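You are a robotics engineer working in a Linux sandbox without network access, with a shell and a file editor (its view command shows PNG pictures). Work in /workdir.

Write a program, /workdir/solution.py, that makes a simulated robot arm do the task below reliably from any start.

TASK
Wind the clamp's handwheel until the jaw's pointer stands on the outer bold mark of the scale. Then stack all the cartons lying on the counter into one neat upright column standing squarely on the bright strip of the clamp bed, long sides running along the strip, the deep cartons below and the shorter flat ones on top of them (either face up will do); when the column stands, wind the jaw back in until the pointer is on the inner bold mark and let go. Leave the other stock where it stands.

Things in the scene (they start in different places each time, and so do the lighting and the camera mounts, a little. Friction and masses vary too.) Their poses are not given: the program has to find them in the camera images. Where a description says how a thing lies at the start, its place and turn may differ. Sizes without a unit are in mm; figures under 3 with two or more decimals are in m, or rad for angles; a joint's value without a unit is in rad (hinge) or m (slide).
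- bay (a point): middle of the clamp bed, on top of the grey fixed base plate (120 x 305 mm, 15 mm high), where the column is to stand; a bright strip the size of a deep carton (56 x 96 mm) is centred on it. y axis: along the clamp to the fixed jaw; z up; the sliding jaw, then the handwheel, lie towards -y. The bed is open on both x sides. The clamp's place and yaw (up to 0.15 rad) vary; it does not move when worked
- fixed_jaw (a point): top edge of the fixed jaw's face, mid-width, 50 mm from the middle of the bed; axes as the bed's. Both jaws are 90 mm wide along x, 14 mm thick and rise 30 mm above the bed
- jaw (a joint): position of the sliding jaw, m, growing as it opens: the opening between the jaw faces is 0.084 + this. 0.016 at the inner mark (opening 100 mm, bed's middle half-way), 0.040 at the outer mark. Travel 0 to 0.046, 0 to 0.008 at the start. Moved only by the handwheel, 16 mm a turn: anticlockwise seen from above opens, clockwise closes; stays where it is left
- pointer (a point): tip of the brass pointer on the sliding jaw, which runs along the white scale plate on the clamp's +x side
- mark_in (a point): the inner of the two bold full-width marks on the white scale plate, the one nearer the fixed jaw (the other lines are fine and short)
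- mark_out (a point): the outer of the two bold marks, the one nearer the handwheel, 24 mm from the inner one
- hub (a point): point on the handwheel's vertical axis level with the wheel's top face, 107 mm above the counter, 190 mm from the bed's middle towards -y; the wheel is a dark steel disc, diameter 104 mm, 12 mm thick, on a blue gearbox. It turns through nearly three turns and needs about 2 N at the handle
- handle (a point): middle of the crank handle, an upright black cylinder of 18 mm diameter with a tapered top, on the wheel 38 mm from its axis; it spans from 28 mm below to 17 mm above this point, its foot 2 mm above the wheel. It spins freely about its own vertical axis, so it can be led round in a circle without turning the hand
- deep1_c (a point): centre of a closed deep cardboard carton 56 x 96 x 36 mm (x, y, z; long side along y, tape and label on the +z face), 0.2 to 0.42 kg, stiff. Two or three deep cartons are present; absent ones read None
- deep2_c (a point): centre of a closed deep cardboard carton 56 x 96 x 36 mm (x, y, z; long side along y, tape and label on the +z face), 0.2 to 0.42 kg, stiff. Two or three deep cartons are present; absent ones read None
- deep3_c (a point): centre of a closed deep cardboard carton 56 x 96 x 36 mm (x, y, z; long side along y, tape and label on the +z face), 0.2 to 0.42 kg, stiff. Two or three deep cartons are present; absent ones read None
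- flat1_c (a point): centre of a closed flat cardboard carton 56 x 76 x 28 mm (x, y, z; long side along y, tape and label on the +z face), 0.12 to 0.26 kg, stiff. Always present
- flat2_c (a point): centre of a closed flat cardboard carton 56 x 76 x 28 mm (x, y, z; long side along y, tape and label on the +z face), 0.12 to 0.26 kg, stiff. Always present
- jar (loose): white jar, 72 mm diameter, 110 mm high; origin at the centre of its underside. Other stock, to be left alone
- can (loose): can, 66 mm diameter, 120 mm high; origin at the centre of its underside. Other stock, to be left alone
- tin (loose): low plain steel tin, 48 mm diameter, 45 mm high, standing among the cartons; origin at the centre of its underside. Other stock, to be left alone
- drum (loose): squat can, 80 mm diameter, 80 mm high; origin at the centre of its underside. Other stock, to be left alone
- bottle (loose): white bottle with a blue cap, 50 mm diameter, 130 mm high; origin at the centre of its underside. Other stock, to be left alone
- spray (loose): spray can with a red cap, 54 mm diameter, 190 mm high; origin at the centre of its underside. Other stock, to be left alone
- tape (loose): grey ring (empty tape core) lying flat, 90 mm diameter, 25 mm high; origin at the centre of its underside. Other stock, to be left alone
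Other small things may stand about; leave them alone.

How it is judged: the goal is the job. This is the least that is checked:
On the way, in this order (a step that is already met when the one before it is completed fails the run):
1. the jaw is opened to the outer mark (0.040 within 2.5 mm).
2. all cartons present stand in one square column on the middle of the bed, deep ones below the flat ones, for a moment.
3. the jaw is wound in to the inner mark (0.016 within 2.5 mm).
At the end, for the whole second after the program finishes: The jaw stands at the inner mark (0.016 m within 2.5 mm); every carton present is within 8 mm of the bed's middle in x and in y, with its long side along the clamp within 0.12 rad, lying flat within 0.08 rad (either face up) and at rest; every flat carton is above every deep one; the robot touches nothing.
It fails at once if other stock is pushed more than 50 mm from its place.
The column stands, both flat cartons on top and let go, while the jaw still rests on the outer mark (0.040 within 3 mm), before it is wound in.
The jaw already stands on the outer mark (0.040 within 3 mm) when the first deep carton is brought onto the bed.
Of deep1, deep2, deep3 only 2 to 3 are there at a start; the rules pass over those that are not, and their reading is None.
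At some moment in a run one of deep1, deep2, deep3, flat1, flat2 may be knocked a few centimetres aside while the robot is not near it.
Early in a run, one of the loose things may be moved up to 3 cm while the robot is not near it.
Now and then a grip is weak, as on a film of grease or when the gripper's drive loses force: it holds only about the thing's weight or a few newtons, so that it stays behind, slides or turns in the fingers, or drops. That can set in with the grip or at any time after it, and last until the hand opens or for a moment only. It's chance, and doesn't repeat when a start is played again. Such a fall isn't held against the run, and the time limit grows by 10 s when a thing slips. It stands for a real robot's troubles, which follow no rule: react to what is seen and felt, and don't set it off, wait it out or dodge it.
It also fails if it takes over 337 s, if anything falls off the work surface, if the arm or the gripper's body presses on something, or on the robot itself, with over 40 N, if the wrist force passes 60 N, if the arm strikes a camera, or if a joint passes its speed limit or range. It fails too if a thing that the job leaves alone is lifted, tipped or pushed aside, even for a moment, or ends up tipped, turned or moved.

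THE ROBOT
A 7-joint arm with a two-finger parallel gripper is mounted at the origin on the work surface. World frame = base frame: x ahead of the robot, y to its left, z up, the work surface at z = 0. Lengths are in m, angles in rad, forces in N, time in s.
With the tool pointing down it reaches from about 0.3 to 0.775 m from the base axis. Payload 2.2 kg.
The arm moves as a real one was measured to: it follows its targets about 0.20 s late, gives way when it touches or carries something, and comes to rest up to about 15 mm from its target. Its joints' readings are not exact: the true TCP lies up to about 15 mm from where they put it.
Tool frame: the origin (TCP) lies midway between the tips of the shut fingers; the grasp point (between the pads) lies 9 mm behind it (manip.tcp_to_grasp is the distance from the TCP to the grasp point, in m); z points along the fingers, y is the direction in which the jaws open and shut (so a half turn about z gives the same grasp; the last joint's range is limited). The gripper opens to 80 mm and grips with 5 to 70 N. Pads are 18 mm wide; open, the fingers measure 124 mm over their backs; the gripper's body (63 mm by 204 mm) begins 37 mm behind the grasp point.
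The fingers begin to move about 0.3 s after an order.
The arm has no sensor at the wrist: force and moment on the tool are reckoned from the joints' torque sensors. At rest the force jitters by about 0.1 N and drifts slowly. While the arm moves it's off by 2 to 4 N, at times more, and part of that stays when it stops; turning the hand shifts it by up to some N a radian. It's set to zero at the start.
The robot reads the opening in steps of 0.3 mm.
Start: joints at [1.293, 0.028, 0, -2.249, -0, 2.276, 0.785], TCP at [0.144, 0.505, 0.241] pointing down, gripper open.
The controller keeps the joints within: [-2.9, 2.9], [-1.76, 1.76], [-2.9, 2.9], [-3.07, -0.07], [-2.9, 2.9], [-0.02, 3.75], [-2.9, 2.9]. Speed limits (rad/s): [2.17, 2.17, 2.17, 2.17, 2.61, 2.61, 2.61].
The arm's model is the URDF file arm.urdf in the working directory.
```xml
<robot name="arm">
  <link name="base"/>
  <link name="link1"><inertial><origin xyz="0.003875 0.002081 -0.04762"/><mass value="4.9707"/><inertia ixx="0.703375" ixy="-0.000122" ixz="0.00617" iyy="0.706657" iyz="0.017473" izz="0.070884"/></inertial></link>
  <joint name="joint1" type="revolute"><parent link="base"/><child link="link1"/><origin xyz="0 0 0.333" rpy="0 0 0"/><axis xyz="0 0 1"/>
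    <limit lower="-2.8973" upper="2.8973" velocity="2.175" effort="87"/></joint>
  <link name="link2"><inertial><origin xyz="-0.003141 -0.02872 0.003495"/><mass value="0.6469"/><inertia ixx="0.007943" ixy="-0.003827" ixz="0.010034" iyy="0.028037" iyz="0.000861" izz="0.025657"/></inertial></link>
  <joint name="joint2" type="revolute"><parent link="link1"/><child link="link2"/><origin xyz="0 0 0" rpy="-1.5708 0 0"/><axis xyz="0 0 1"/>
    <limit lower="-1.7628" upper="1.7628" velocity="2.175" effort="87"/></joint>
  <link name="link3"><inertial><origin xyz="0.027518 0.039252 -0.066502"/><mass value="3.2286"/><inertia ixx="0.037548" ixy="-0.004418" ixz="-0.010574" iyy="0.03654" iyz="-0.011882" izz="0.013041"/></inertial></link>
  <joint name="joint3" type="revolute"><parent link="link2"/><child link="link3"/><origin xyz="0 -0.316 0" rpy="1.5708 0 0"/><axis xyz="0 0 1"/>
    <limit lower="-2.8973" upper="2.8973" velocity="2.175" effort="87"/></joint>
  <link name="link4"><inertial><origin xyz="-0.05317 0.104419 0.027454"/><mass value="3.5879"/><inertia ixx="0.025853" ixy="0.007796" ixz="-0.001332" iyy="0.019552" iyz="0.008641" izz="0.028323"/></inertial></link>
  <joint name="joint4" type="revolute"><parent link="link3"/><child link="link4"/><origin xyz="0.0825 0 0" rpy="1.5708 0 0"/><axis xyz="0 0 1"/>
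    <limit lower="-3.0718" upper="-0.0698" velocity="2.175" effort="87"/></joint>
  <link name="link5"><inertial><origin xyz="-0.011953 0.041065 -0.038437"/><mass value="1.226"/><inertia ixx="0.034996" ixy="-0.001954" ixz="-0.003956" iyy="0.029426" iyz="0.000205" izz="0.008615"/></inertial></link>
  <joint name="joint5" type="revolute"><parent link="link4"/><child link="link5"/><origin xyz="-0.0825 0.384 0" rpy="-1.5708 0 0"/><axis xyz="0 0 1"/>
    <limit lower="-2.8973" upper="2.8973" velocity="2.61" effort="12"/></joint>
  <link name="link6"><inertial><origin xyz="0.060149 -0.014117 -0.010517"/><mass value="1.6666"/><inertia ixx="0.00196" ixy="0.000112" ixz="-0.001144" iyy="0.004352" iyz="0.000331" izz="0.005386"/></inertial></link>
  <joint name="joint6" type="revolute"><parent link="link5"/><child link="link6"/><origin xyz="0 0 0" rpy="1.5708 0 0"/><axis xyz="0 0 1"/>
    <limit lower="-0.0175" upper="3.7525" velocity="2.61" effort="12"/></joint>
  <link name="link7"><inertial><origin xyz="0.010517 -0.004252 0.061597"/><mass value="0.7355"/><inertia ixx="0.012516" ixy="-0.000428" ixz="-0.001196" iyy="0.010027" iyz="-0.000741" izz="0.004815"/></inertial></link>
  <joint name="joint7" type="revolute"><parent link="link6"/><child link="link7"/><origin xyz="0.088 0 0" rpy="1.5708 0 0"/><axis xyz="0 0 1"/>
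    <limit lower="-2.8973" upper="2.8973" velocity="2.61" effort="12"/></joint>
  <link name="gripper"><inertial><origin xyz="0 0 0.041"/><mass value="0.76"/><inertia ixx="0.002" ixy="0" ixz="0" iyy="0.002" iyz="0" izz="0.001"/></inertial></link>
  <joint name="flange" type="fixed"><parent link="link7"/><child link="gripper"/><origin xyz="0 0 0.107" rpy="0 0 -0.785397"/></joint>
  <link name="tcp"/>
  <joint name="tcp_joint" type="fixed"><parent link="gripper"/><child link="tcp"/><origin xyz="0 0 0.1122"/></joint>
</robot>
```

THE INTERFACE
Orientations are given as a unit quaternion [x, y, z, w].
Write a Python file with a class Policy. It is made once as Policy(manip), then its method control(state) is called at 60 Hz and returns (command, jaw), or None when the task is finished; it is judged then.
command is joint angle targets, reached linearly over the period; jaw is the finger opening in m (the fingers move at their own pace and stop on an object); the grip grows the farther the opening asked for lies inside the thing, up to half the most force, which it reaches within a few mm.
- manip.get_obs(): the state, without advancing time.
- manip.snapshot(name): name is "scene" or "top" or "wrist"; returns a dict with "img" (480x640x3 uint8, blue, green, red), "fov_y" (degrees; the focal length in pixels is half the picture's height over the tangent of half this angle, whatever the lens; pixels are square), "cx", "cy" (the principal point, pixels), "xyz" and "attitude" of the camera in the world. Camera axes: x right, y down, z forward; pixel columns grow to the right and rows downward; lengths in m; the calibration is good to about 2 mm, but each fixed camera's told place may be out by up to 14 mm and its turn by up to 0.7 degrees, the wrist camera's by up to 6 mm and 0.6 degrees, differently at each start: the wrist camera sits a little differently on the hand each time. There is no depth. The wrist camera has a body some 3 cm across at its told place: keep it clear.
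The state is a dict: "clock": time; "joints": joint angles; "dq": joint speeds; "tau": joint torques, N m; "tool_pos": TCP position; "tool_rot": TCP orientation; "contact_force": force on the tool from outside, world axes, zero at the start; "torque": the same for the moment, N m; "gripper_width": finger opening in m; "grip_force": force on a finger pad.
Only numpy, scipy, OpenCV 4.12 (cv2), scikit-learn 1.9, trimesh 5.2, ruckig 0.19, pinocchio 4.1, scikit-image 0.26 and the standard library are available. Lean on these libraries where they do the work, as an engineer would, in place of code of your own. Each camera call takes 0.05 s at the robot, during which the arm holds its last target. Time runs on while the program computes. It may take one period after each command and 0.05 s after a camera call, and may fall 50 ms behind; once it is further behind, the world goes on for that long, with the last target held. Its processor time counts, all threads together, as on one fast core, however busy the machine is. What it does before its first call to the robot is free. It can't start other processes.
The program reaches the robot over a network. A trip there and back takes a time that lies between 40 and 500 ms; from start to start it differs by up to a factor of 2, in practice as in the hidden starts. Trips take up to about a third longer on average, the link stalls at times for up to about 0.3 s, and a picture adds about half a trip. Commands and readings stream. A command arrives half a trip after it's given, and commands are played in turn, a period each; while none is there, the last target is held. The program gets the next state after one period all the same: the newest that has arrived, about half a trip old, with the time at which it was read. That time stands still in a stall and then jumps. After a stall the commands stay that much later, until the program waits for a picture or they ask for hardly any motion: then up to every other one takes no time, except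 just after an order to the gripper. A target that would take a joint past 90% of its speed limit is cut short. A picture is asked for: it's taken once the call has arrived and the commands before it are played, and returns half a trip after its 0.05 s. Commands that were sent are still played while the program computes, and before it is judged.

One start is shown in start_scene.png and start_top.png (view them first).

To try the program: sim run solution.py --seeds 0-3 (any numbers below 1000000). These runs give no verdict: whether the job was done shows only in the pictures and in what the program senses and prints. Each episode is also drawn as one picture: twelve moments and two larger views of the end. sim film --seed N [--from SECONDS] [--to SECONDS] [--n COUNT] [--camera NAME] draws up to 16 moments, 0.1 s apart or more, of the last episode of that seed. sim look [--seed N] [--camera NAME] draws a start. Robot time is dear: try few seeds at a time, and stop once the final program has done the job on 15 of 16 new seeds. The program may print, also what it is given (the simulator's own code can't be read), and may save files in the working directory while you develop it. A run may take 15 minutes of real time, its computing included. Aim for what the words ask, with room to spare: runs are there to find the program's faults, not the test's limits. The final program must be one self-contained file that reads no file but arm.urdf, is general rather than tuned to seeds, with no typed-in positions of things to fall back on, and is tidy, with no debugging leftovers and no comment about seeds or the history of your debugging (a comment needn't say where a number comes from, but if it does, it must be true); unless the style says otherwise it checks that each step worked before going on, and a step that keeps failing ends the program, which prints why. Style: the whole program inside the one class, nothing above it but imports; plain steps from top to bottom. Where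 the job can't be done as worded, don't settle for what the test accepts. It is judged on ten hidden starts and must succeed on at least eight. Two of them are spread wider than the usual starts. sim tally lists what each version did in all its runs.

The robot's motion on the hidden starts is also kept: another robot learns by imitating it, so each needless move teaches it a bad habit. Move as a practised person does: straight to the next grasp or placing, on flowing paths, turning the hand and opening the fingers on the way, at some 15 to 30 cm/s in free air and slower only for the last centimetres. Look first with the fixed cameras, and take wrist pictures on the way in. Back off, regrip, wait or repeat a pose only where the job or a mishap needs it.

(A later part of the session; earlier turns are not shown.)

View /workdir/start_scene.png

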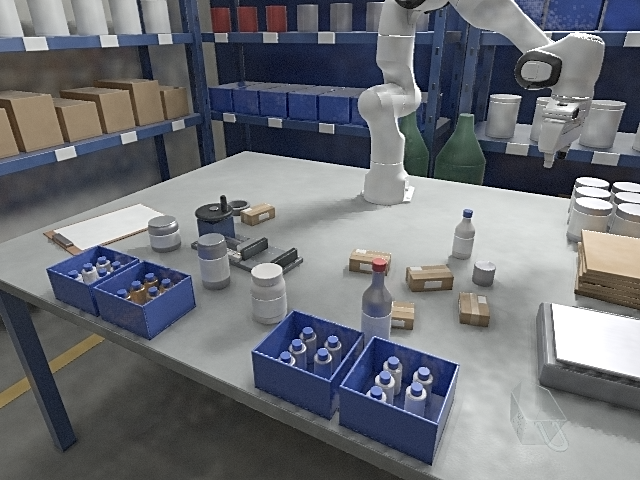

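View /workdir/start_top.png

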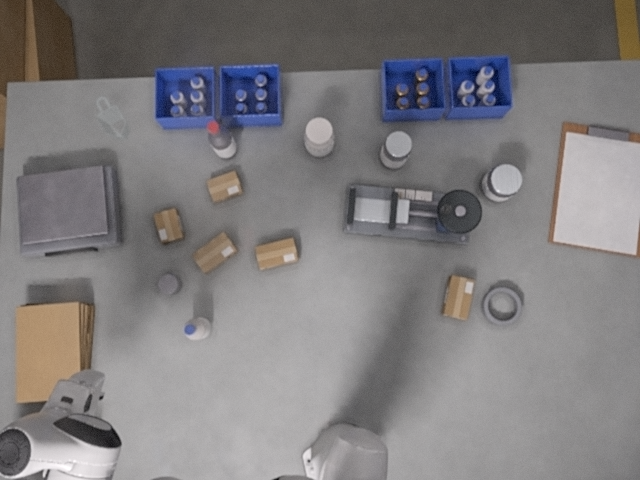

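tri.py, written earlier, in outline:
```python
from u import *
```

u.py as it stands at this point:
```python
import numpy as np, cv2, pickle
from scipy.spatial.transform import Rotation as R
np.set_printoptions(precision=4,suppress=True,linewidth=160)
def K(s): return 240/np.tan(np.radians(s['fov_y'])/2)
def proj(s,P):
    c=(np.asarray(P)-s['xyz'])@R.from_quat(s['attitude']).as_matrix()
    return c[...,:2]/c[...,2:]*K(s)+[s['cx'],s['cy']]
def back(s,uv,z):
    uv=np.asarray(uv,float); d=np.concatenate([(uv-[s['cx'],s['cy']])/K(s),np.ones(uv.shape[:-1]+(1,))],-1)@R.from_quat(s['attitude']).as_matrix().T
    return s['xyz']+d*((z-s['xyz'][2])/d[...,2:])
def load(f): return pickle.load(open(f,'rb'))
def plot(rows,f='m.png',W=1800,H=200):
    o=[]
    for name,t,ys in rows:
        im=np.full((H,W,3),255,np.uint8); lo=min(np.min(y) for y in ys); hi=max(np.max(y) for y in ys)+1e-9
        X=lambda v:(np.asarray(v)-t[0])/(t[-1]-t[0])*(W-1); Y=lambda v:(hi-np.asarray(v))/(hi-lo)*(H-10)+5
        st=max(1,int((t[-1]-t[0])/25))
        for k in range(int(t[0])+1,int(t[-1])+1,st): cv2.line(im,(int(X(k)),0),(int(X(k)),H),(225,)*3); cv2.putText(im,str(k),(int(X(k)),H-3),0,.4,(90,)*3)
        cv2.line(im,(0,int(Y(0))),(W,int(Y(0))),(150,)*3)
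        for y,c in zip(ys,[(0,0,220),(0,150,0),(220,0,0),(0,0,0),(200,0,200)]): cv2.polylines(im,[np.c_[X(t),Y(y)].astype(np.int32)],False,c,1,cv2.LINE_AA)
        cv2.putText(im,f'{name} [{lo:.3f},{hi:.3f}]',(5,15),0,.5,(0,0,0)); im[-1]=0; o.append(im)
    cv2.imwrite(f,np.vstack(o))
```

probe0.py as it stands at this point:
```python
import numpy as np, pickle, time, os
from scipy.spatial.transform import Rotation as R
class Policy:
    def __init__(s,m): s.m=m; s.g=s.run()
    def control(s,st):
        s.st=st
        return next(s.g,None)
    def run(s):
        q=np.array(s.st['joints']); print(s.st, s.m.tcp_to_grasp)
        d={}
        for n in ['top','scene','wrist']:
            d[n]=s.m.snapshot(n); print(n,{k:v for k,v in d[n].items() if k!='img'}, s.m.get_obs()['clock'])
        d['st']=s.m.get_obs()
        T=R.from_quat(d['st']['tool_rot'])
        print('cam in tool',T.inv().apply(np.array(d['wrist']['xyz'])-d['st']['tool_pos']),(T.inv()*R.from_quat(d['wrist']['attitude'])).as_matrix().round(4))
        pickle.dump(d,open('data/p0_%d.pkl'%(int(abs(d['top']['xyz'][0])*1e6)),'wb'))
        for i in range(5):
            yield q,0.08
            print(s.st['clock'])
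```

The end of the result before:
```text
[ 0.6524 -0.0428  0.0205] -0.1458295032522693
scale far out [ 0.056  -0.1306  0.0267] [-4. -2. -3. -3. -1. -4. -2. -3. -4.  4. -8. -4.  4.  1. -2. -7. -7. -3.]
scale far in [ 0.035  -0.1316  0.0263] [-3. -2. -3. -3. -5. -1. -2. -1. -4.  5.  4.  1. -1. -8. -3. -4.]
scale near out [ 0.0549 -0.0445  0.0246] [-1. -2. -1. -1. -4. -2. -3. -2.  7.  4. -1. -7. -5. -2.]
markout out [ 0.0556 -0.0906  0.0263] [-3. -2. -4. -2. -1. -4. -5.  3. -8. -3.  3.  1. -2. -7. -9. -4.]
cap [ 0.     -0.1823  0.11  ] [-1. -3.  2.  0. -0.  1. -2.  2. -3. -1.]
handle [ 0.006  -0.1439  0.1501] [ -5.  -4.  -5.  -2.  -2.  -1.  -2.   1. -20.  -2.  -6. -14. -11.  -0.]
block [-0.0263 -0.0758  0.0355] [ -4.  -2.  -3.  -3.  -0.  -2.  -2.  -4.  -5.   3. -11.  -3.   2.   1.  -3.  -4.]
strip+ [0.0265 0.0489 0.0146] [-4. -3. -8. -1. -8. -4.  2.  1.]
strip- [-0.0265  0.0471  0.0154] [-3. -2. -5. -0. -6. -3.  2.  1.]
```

```bash
cd /workdir; cat > ba.py <<'E'
from tri import *
import pinocchio as pin
from scipy.optimize import least_squares
from scipy.ndimage import map_coordinates as mc
m=pin.buildModelFromUrdf('arm.urdf'); dd=m.createData(); f=m.getFrameId('tcp')
M0=np.array([.075,-.01,-.09214]); R0=(R.from_quat(p[0]['st']['tool_rot']).inv()*R.from_quat(p[0]['attitude']))
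def cam(i,x):
    pin.framesForwardKinematics(m,dd,p[i]['st']['joints']+x[:7]); T=dd.oMf[f]
    return T.translation+T.rotation@(M0+x[7:10]),T.rotation@(R0*R.from_rotvec(x[10:13])).as_matrix()
def pr(c,P,k1):
    v=(P-c[0])@c[1]; n=v[...,:2]/v[...,2:]; return n*(1+k1*(n**2).sum(-1,keepdims=True))*K(p[0])+[p[0]['cx'],p[0]['cy']]
def res(x):
    return np.r_[np.concatenate([pr(cam(i,x),x[14+3*j:17+3*j],x[13])-(u%640,v%480) for j,o in enumerate(pts.values()) for i,u,v in o]),x[:7]/.005,x[7:10]/.003,x[10:13]/.005]
r=least_squares(res,np.r_[np.zeros(14),np.concatenate([v[0] for v in X.values()])]); x=r.x; print('rms',r.fun.std(),x[:14])
Y=dict(zip(pts,x[14:].reshape(-1,3))); c=(Y['strip+']+Y['strip-'])/2; d=c-Y['cap']; a=np.arctan2(-d[0],d[1]); Rz=R.from_euler('z',a); o=c-Rz.apply([0,.048,.015]); print(o,a)
for k,v in Y.items(): print(k,Rz.inv().apply(v-o))
# edge refinement with free cameras
views=list(range(4,18)); C={i:(Rz.inv().apply(cam(i,x)[0]-o),Rz.inv().as_matrix()@cam(i,x)[1]) for i in views}
pickle.dump(C,open('data/C.pkl','wb'))
E
python ba.py | tail -11
```

```text
rms 0.8970314198476119 [ 0.      0.0022  0.0026 -0.0035  0.0161 -0.0038 -0.0015  0.003  -0.003   0.0006  0.003   0.0035  0.0002  0.0003]
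[ 0.6515 -0.0301  0.0073] -0.14981913351420365
scale far out [ 0.0577 -0.1369  0.0251]
scale far in [ 0.0362 -0.137   0.0259]
scale near out [ 0.0573 -0.0462  0.0236]
markout out [ 0.0573 -0.0958  0.0257]
cap [-0.     -0.1899  0.1094]
handle [ 0.0064 -0.152   0.1522]
block [-0.0274 -0.0796  0.0379]
strip+ [0.0275 0.0488 0.0145]
strip- [-0.0275  0.0472  0.0155]
```

```bash
cd /workdir; cat > probe0.py <<'E'
import pickle
class Policy:
    def __init__(s,m): s.m=m
    def control(s,st):
        d={n:s.m.snapshot(n) for n in ['top','scene','wrist']}; d['st']=s.m.get_obs()
        f='data/p0_%d.pkl'%(int(abs(d['top']['xyz'][0])*1e6)); print(f); pickle.dump(d,open(f,'wb'))
E
sim run probe0.py --seeds 3-14 > o.txt; python - <<'E'
import re,os
from u import *
for s,f in re.findall(r'seed (\d+): ran.*?(data/\S+)',open('o.txt').read(),re.S): os.rename(f,f'data/s{s}.pkl')
D=[load(f'data/s{i}.pkl') for i in range(15)]
im=[cv2.resize(d['top']['img'][70:370,90:570],None,fx=1.33,fy=1.33,interpolation=2) for d in D[3:]]
cv2.imwrite('m0.png',np.vstack([np.hstack(im[3*r:3*r+3]) for r in range(4)]))
im=[cv2.resize(d['scene']['img'][160:370,110:560],None,fx=2.1,fy=2.1,interpolation=2) for d in D[4:12]]
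cv2.imwrite('m1.png',np.vstack([np.hstack(im[2*r:2*r+2]) for r in range(4)]))
E
```

View /workdir/m0.png

View /workdir/m1.png

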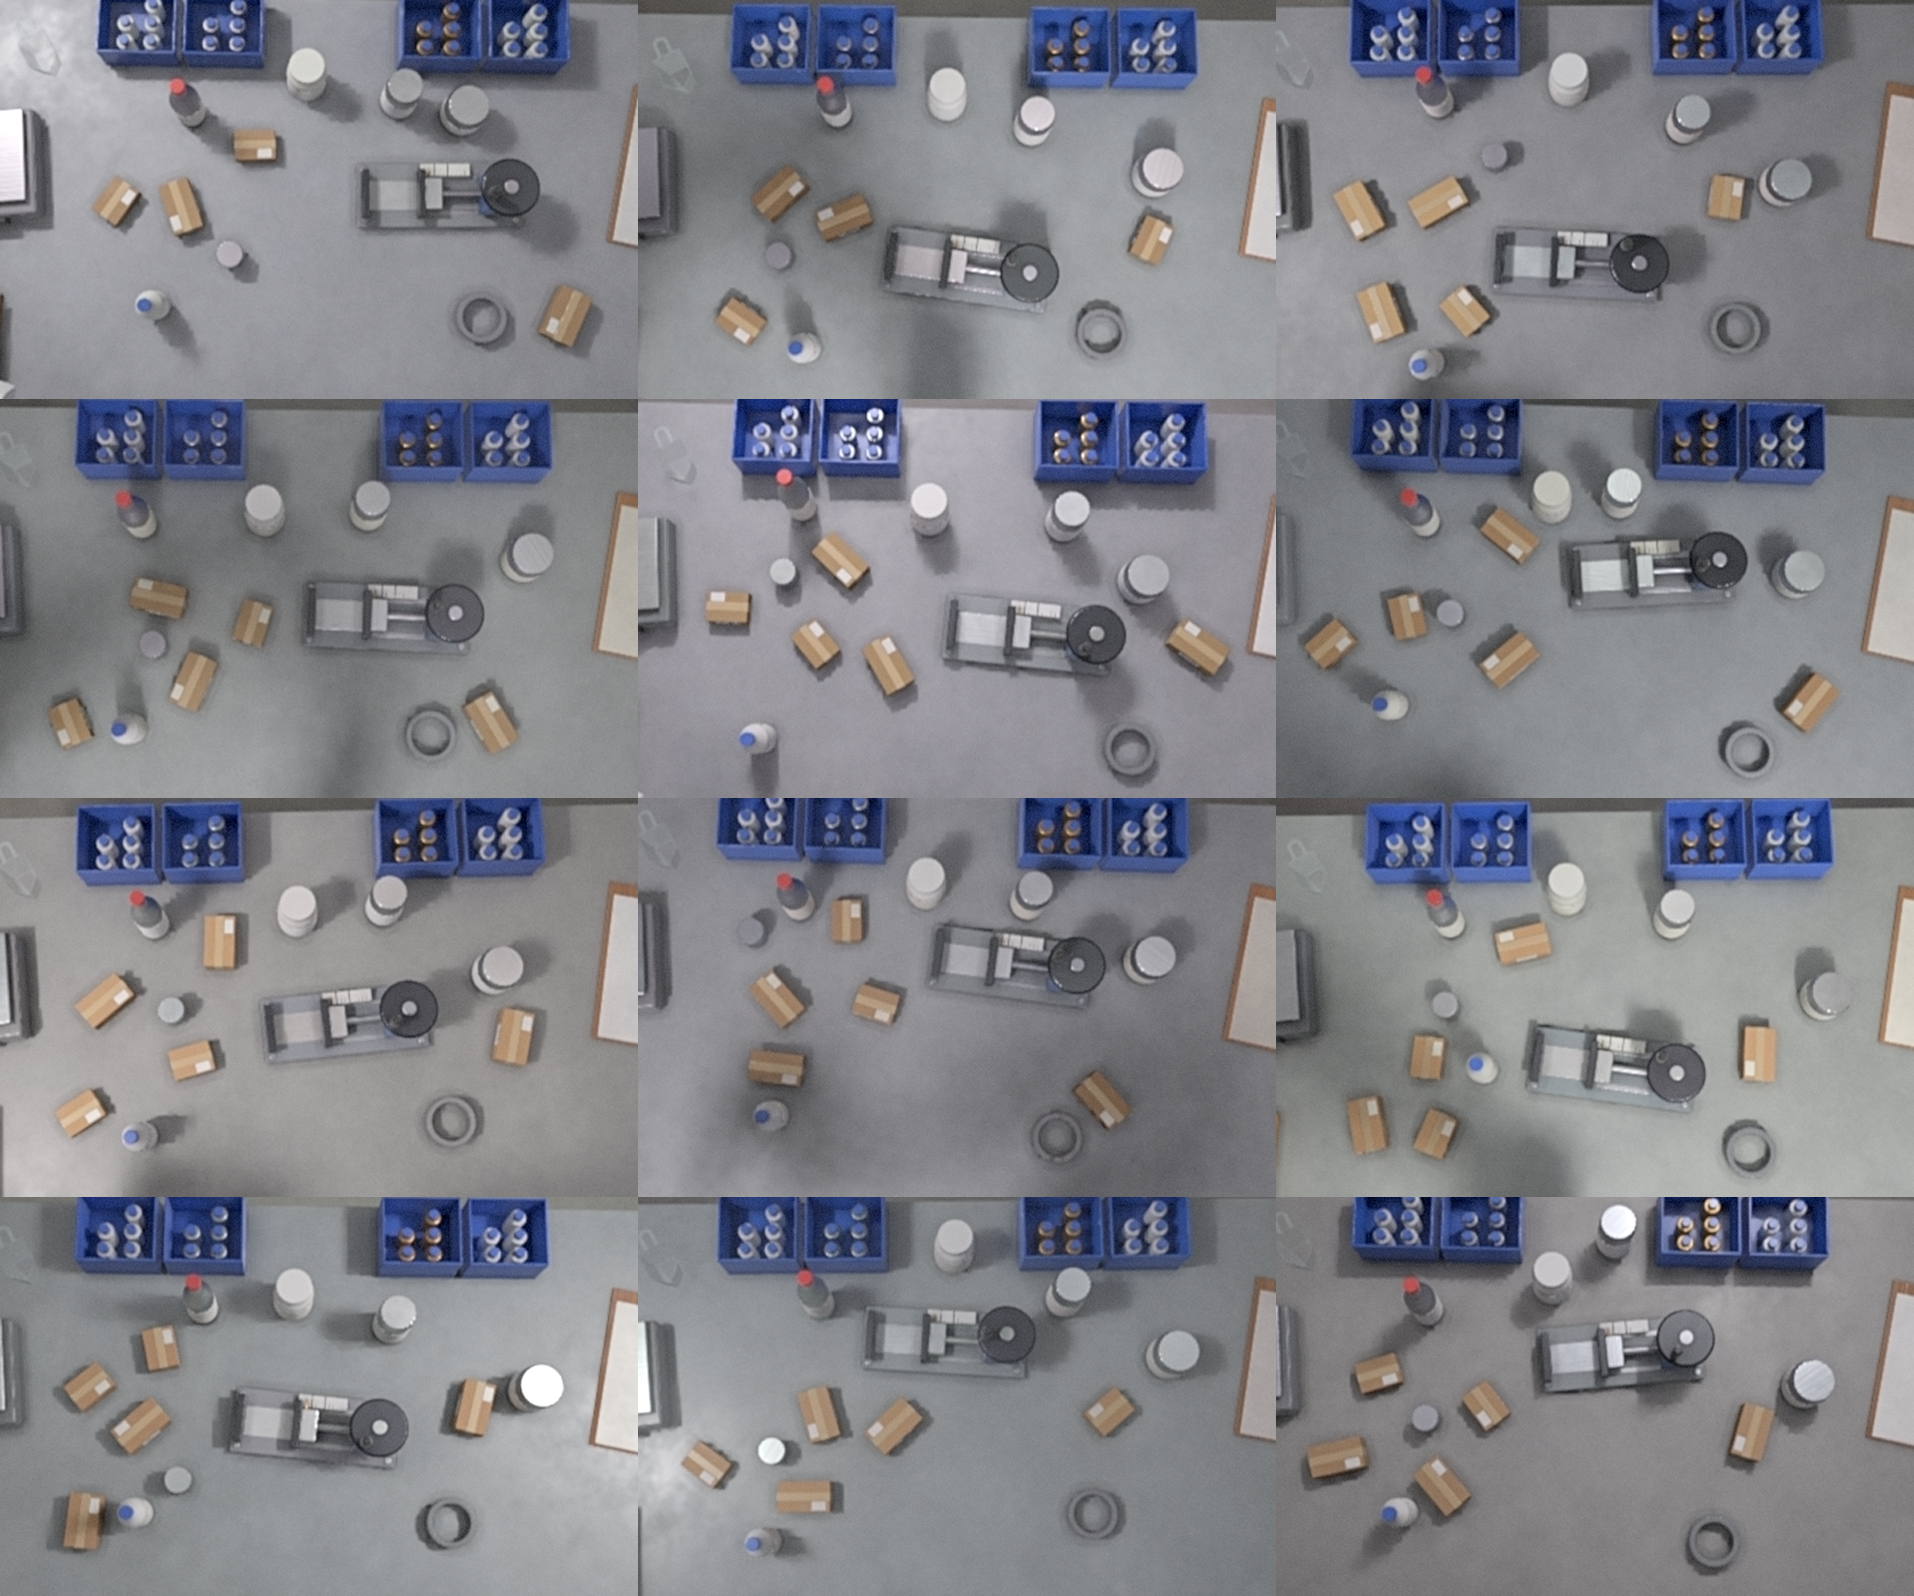

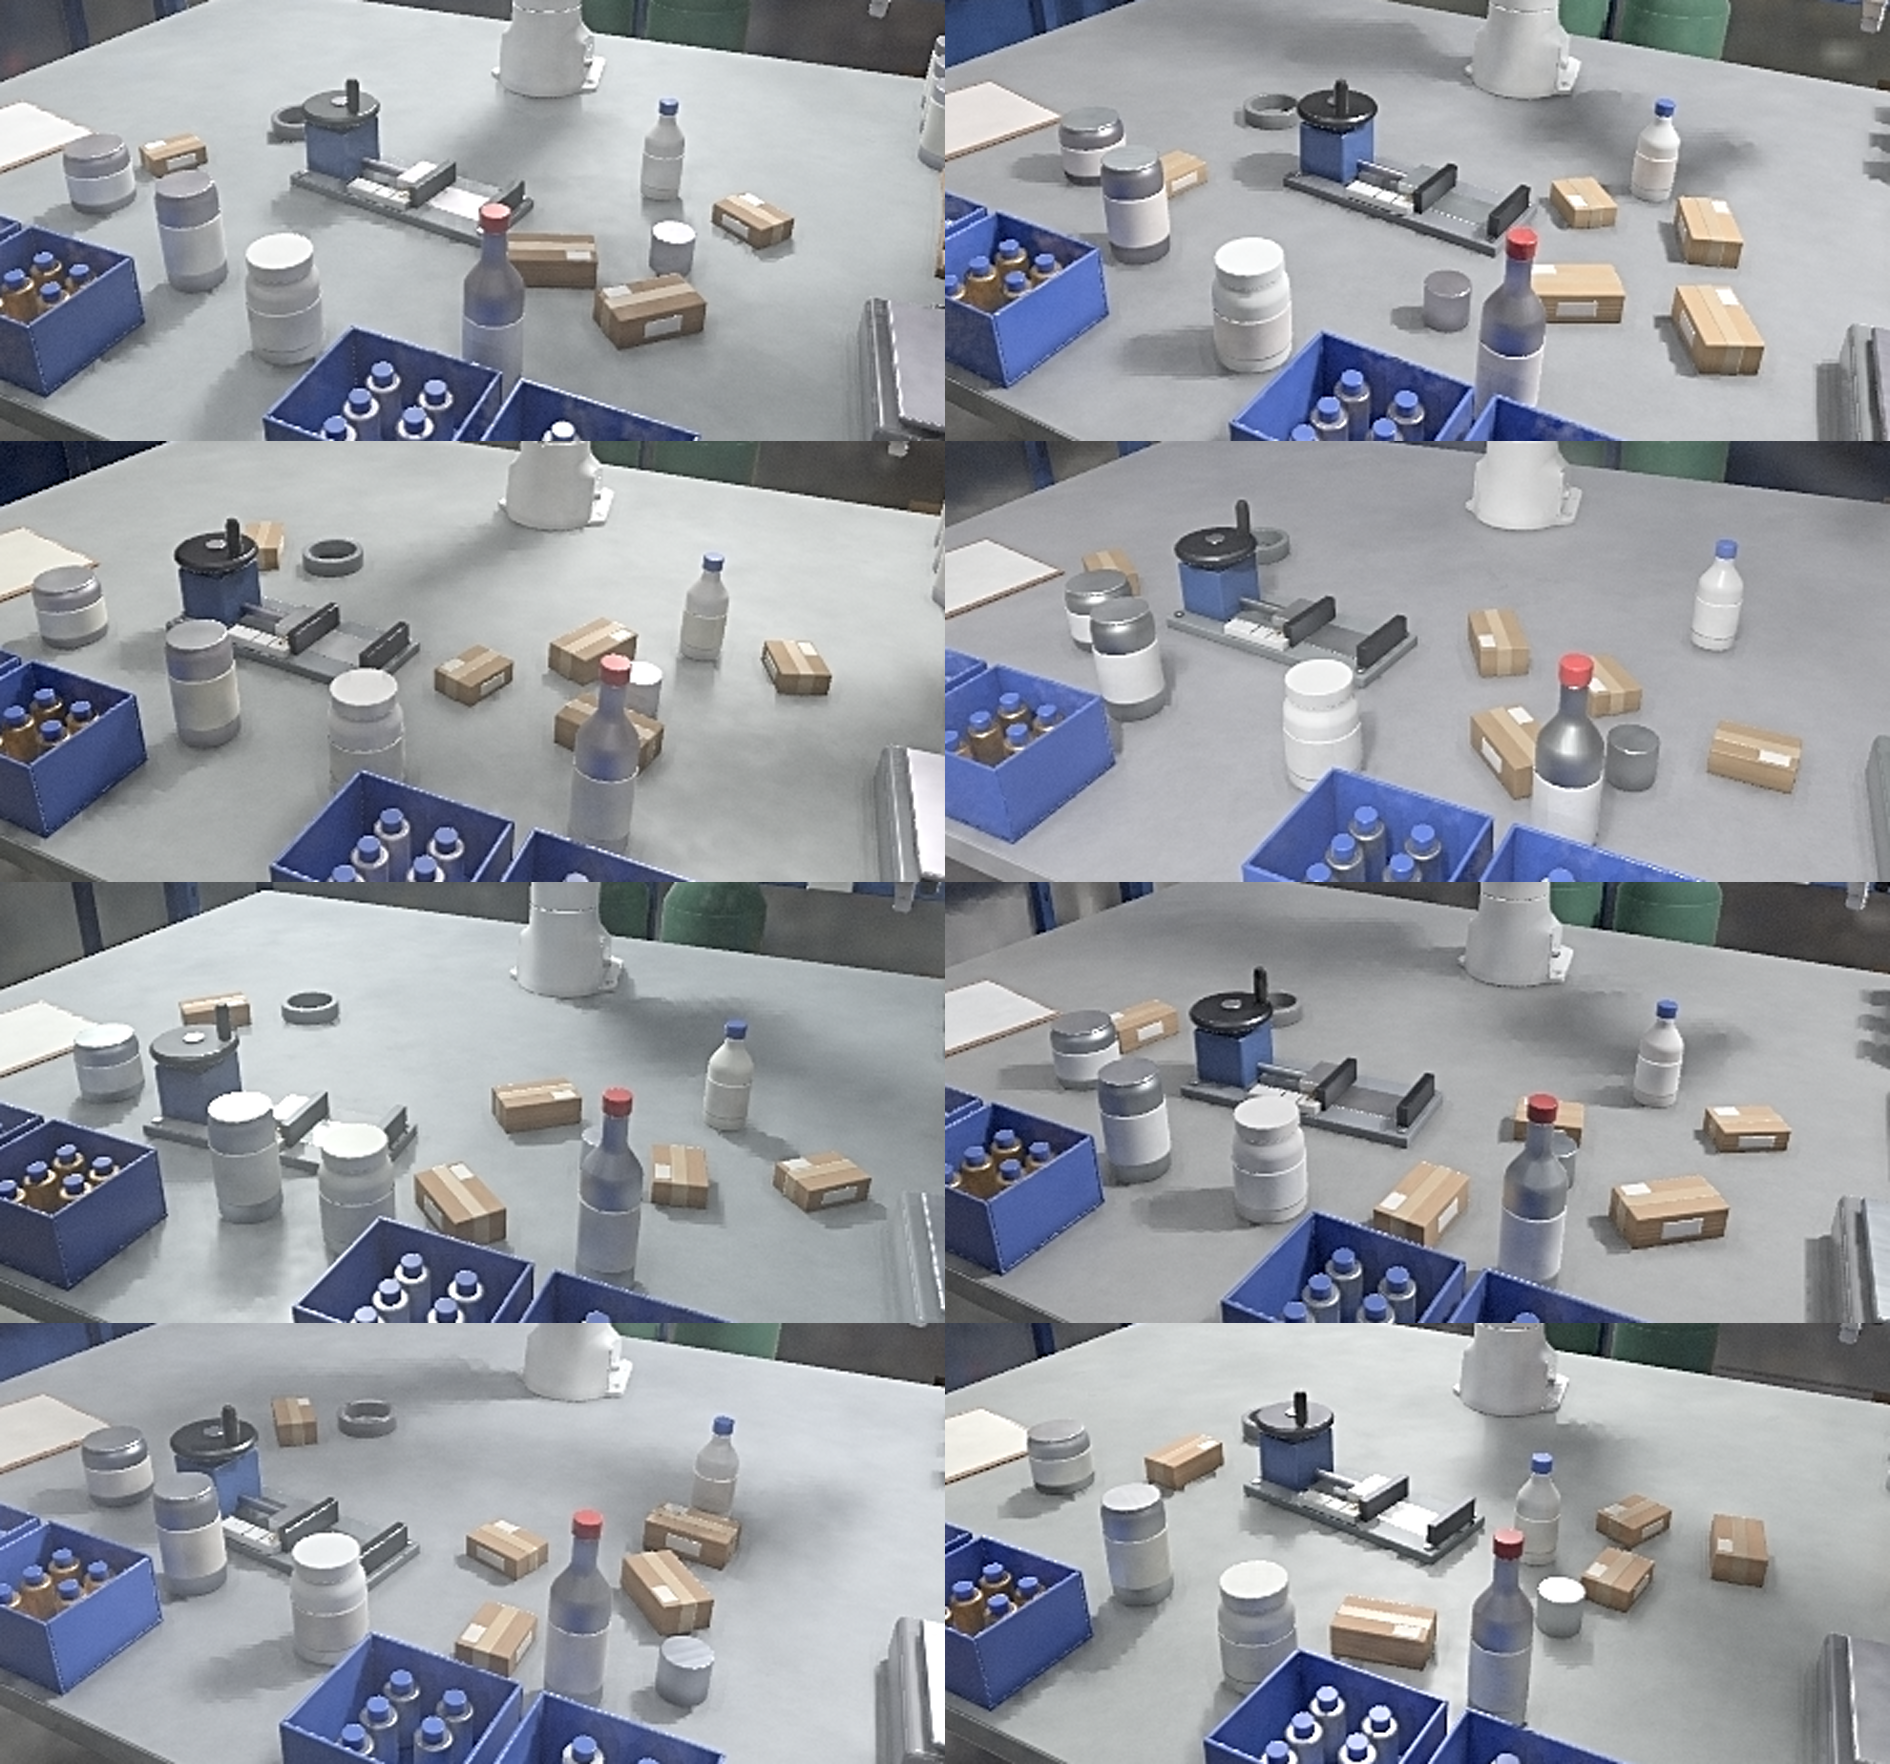

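```bash
cd /workdir; cat > sv.py <<'E'
from u import *
G=np.stack(np.meshgrid(np.arange(.15,.95,.002),np.arange(-.7,.7,.002),indexing='ij'),-1)
def rect(s,im,z):
    uv=proj(s,np.dstack([G,np.full(G.shape[:2],z)])).astype(np.float32); return cv2.remap(im,uv,None,cv2.INTER_CUBIC,borderMode=cv2.BORDER_REPLICATE)
def field(s,z):
    g=rect(s,cv2.GaussianBlur(np.log(s['img'].astype(np.float32).mean(2)+20),(0,0),.6),z); gx,gy=cv2.Sobel(g,-1,0,1)/8,cv2.Sobel(g,-1,1,0)/8; n=gx*gx+gy*gy+.015**2
    return (gx*gx-gy*gy)/n,2*gx*gy/n
def ring(F,r):
    x,y=np.mgrid[-30:31,-30:31]*.002; w=np.exp(-.5*((np.hypot(x,y)-r)/.0012)**2); w/=w.sum(); a=2*np.arctan2(y,x)
    return cv2.filter2D(F[0],-1,w*np.cos(a))+cv2.filter2D(F[1],-1,w*np.sin(a))
for i in range(15):
    s=load(f'data/s{i}.pkl')['top']; F=field(s,.1); rs=np.arange(.02,.056,.001); S=np.array([ring(F,r) for r in rs]); o=[]
    for k in range(9):
        a,b,c=np.unravel_index(S.argmax(),S.shape); o.append('(%.2f %.2f r%d %.2f)'%(*G[b,c],rs[a]*1000+.5,S.max())); S[:,np.linalg.norm(G-G[b,c],axis=2)<.05]=0
    print(i,*o)
    im=s['img'].astype(float); ch=(im[...,2]-im[...,0])/(im[...,2]+im[...,0]+20); print('   ',np.percentile(ch[150:350,120:520],[1,50,90,97,99]))
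E
python sv.py
cat > geo.py <<'E'
from u import *
from scipy.optimize import least_squares
from scipy.ndimage import map_coordinates as mc
l,p=load('data/p1.pkl'); C=load('data/C.pkl'); o=[]
for i,z in [(8,.045),(7,.045),(15,.045),(7,.025),(17,.025),(4,.015),(7,.107),(16,.154),(17,.154)]:
    s=dict(p[i]); s['xyz']=C[i][0]; s['attitude']=R.from_matrix(C[i][1]).as_quat()
    x,y=np.meshgrid(np.arange(.07,-.07,-1/3000),np.arange(.08,-.25,-1/3000),indexing='ij')
    im=cv2.remap(s['img'],proj(s,np.dstack([x,y,x*0+z])).astype(np.float32),None,2)
    for k in range(0,990,30): im[:6 if k%150!=90 else 14,k]=(0,0,255)
    for k in range(0,420,30): im[k,:6]=(0,0,255)
    o.append(im)
cv2.imwrite('m.png',np.vstack([np.hstack(o[2*r:2*r+2]) for r in range(4)]))
E
python geo.py
```

View /workdir/m.png

```text
0 (0.86 -0.05 r31 0.95) (0.63 -0.37 r36 0.95) (0.31 -0.22 r34 0.93) (0.52 0.28 r22 0.88) (0.82 0.06 r31 0.88) (0.63 -0.21 r52 0.87) (0.73 0.31 r28 0.60) (0.86 -0.21 r20 0.59) (0.89 0.33 r30 0.54)
    [-0.0323 -0.0128  0.0048  0.1676  0.2134]
1 (0.59 -0.30 r35 0.96) (0.73 -0.12 r30 0.95) (0.55 0.26 r22 0.93) (0.28 -0.20 r33 0.92) (0.71 0.06 r31 0.85) (0.45 -0.11 r49 0.79) (0.36 -0.41 r44 0.62) (0.88 0.18 r21 0.61) (0.72 0.31 r28 0.59)
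    [-0.0446  0.      0.0104  0.1704  0.2151]
2 (0.58 0.32 r22 0.96) (0.77 -0.14 r31 0.95) (0.36 -0.25 r34 0.94) (0.61 -0.44 r36 0.93) (0.73 0.09 r32 0.91) (0.61 -0.31 r53 0.86) (0.84 -0.33 r20 0.65) (0.47 -0.25 r38 0.63) (0.77 0.31 r27 0.58)
    [-0.0563 -0.01    0.      0.1601  0.2013]
3 (0.72 -0.26 r35 0.92) (0.45 0.16 r22 0.90) (0.79 0.03 r31 0.89) (0.75 -0.14 r30 0.89) (0.35 -0.28 r34 0.87) (0.57 -0.33 r53 0.87) (0.72 0.25 r28 0.66) (0.83 -0.34 r20 0.63) (0.83 0.20 r22 0.62)
    [-0.035  -0.0187 -0.0108  0.1242  0.1841]
4 (0.61 -0.35 r35 0.95) (0.71 -0.13 r30 0.95) (0.33 -0.23 r37 0.86) (0.43 -0.12 r49 0.86) (0.77 0.03 r31 0.86) (0.46 0.32 r21 0.81) (0.30 0.27 r26 0.74) (0.77 -0.13 r20 0.60) (0.88 0.17 r20 0.58)
    [-0.0314 -0.0173 -0.0025  0.1471  0.2055]
5 (0.58 -0.35 r35 0.93) (0.32 -0.24 r33 0.92) (0.70 -0.19 r31 0.91) (0.78 0.03 r31 0.90) (0.44 -0.08 r52 0.85) (0.28 0.29 r23 0.76) (0.63 0.17 r21 0.76) (0.89 -0.23 r28 0.58) (0.73 0.26 r28 0.57)
    [-0.04   -0.0154  0.      0.1648  0.2062]
6 (0.74 0.08 r31 0.94) (0.75 -0.11 r30 0.94) (0.65 -0.39 r36 0.94) (0.33 -0.21 r34 0.89) (0.54 -0.25 r53 0.87) (0.48 0.27 r22 0.84) (0.33 0.31 r27 0.65) (0.82 0.33 r20 0.60) (0.86 -0.32 r20 0.57)
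    [-0.0308 -0.0077  0.0065  0.1559  0.1929]
7 (0.74 0.07 r31 0.96) (0.73 -0.19 r30 0.96) (0.60 0.32 r22 0.95) (0.61 -0.32 r35 0.93) (0.51 -0.23 r52 0.88) (0.31 -0.28 r37 0.87) (0.31 0.35 r23 0.62) (0.74 0.31 r26 0.61) (0.82 0.33 r20 0.59)
    [-0.0409 -0.0149 -0.0065  0.1532  0.1962]
8 (0.77 -0.07 r31 0.97) (0.62 -0.39 r36 0.92) (0.53 0.23 r22 0.91) (0.30 -0.29 r34 0.91) (0.76 0.06 r32 0.90) (0.64 -0.24 r53 0.86) (0.37 0.33 r29 0.69) (0.90 0.17 r23 0.63) (0.71 0.29 r27 0.57)
    [-0.0414 -0.0216 -0.005   0.1677  0.2201]
9 (0.62 -0.33 r35 0.94) (0.76 -0.14 r30 0.94) (0.35 -0.22 r34 0.93) (0.56 0.26 r22 0.93) (0.55 -0.16 r52 0.91) (0.75 0.03 r31 0.86) (0.74 0.30 r28 0.64) (0.87 -0.21 r20 0.59) (0.34 0.32 r20 0.55)
    [-0.0349  0.0098  0.0167  0.1676  0.2035]
10 (0.62 -0.36 r35 0.96) (0.74 -0.15 r30 0.93) (0.76 0.05 r31 0.88) (0.30 -0.19 r33 0.87) (0.60 -0.22 r52 0.82) (0.33 0.31 r27 0.68) (0.72 0.29 r28 0.67) (0.89 0.16 r22 0.66) (0.65 0.36 r21 0.60)
    [-0.037  -0.0138 -0.0035  0.1506  0.1915]
11 (0.71 -0.14 r30 0.95) (0.76 0.06 r31 0.91) (0.54 0.28 r22 0.89) (0.28 -0.25 r37 0.87) (0.41 -0.13 r52 0.85) (0.42 0.21 r26 0.79) (0.88 0.18 r20 0.66) (0.70 0.28 r26 0.60) (0.31 0.29 r46 0.60)
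    [-0.0314  0.      0.0145  0.1773  0.2164]
12 (0.58 -0.39 r37 0.97) (0.42 0.24 r22 0.94) (0.51 -0.11 r52 0.91) (0.71 -0.14 r30 0.91) (0.76 0.04 r31 0.87) (0.34 -0.22 r36 0.87) (0.36 0.32 r24 0.66) (0.82 0.34 r21 0.58) (0.72 0.20 r29 0.56)
    [-0.0353 -0.0145  0.0032  0.1654  0.2065]
13 (0.48 0.33 r22 0.98) (0.77 -0.20 r31 0.97) (0.64 -0.39 r36 0.96) (0.86 0.01 r32 0.92) (0.36 -0.22 r34 0.91) (0.68 -0.08 r52 0.86) (0.84 0.34 r20 0.60) (0.76 0.26 r26 0.59) (0.54 -0.26 r43 0.55)
    [-0.0419 -0.0191 -0.0077  0.1404  0.1781]
14 (0.86 -0.03 r30 0.98) (0.77 0.08 r31 0.96) (0.58 -0.38 r36 0.95) (0.50 0.30 r22 0.94) (0.30 -0.21 r34 0.90) (0.65 -0.16 r53 0.88) (0.84 -0.14 r35 0.71) (0.71 0.32 r29 0.66) (0.84 -0.22 r39 0.62)
    [-0.033   0.0035  0.0108  0.1611  0.1953]
```

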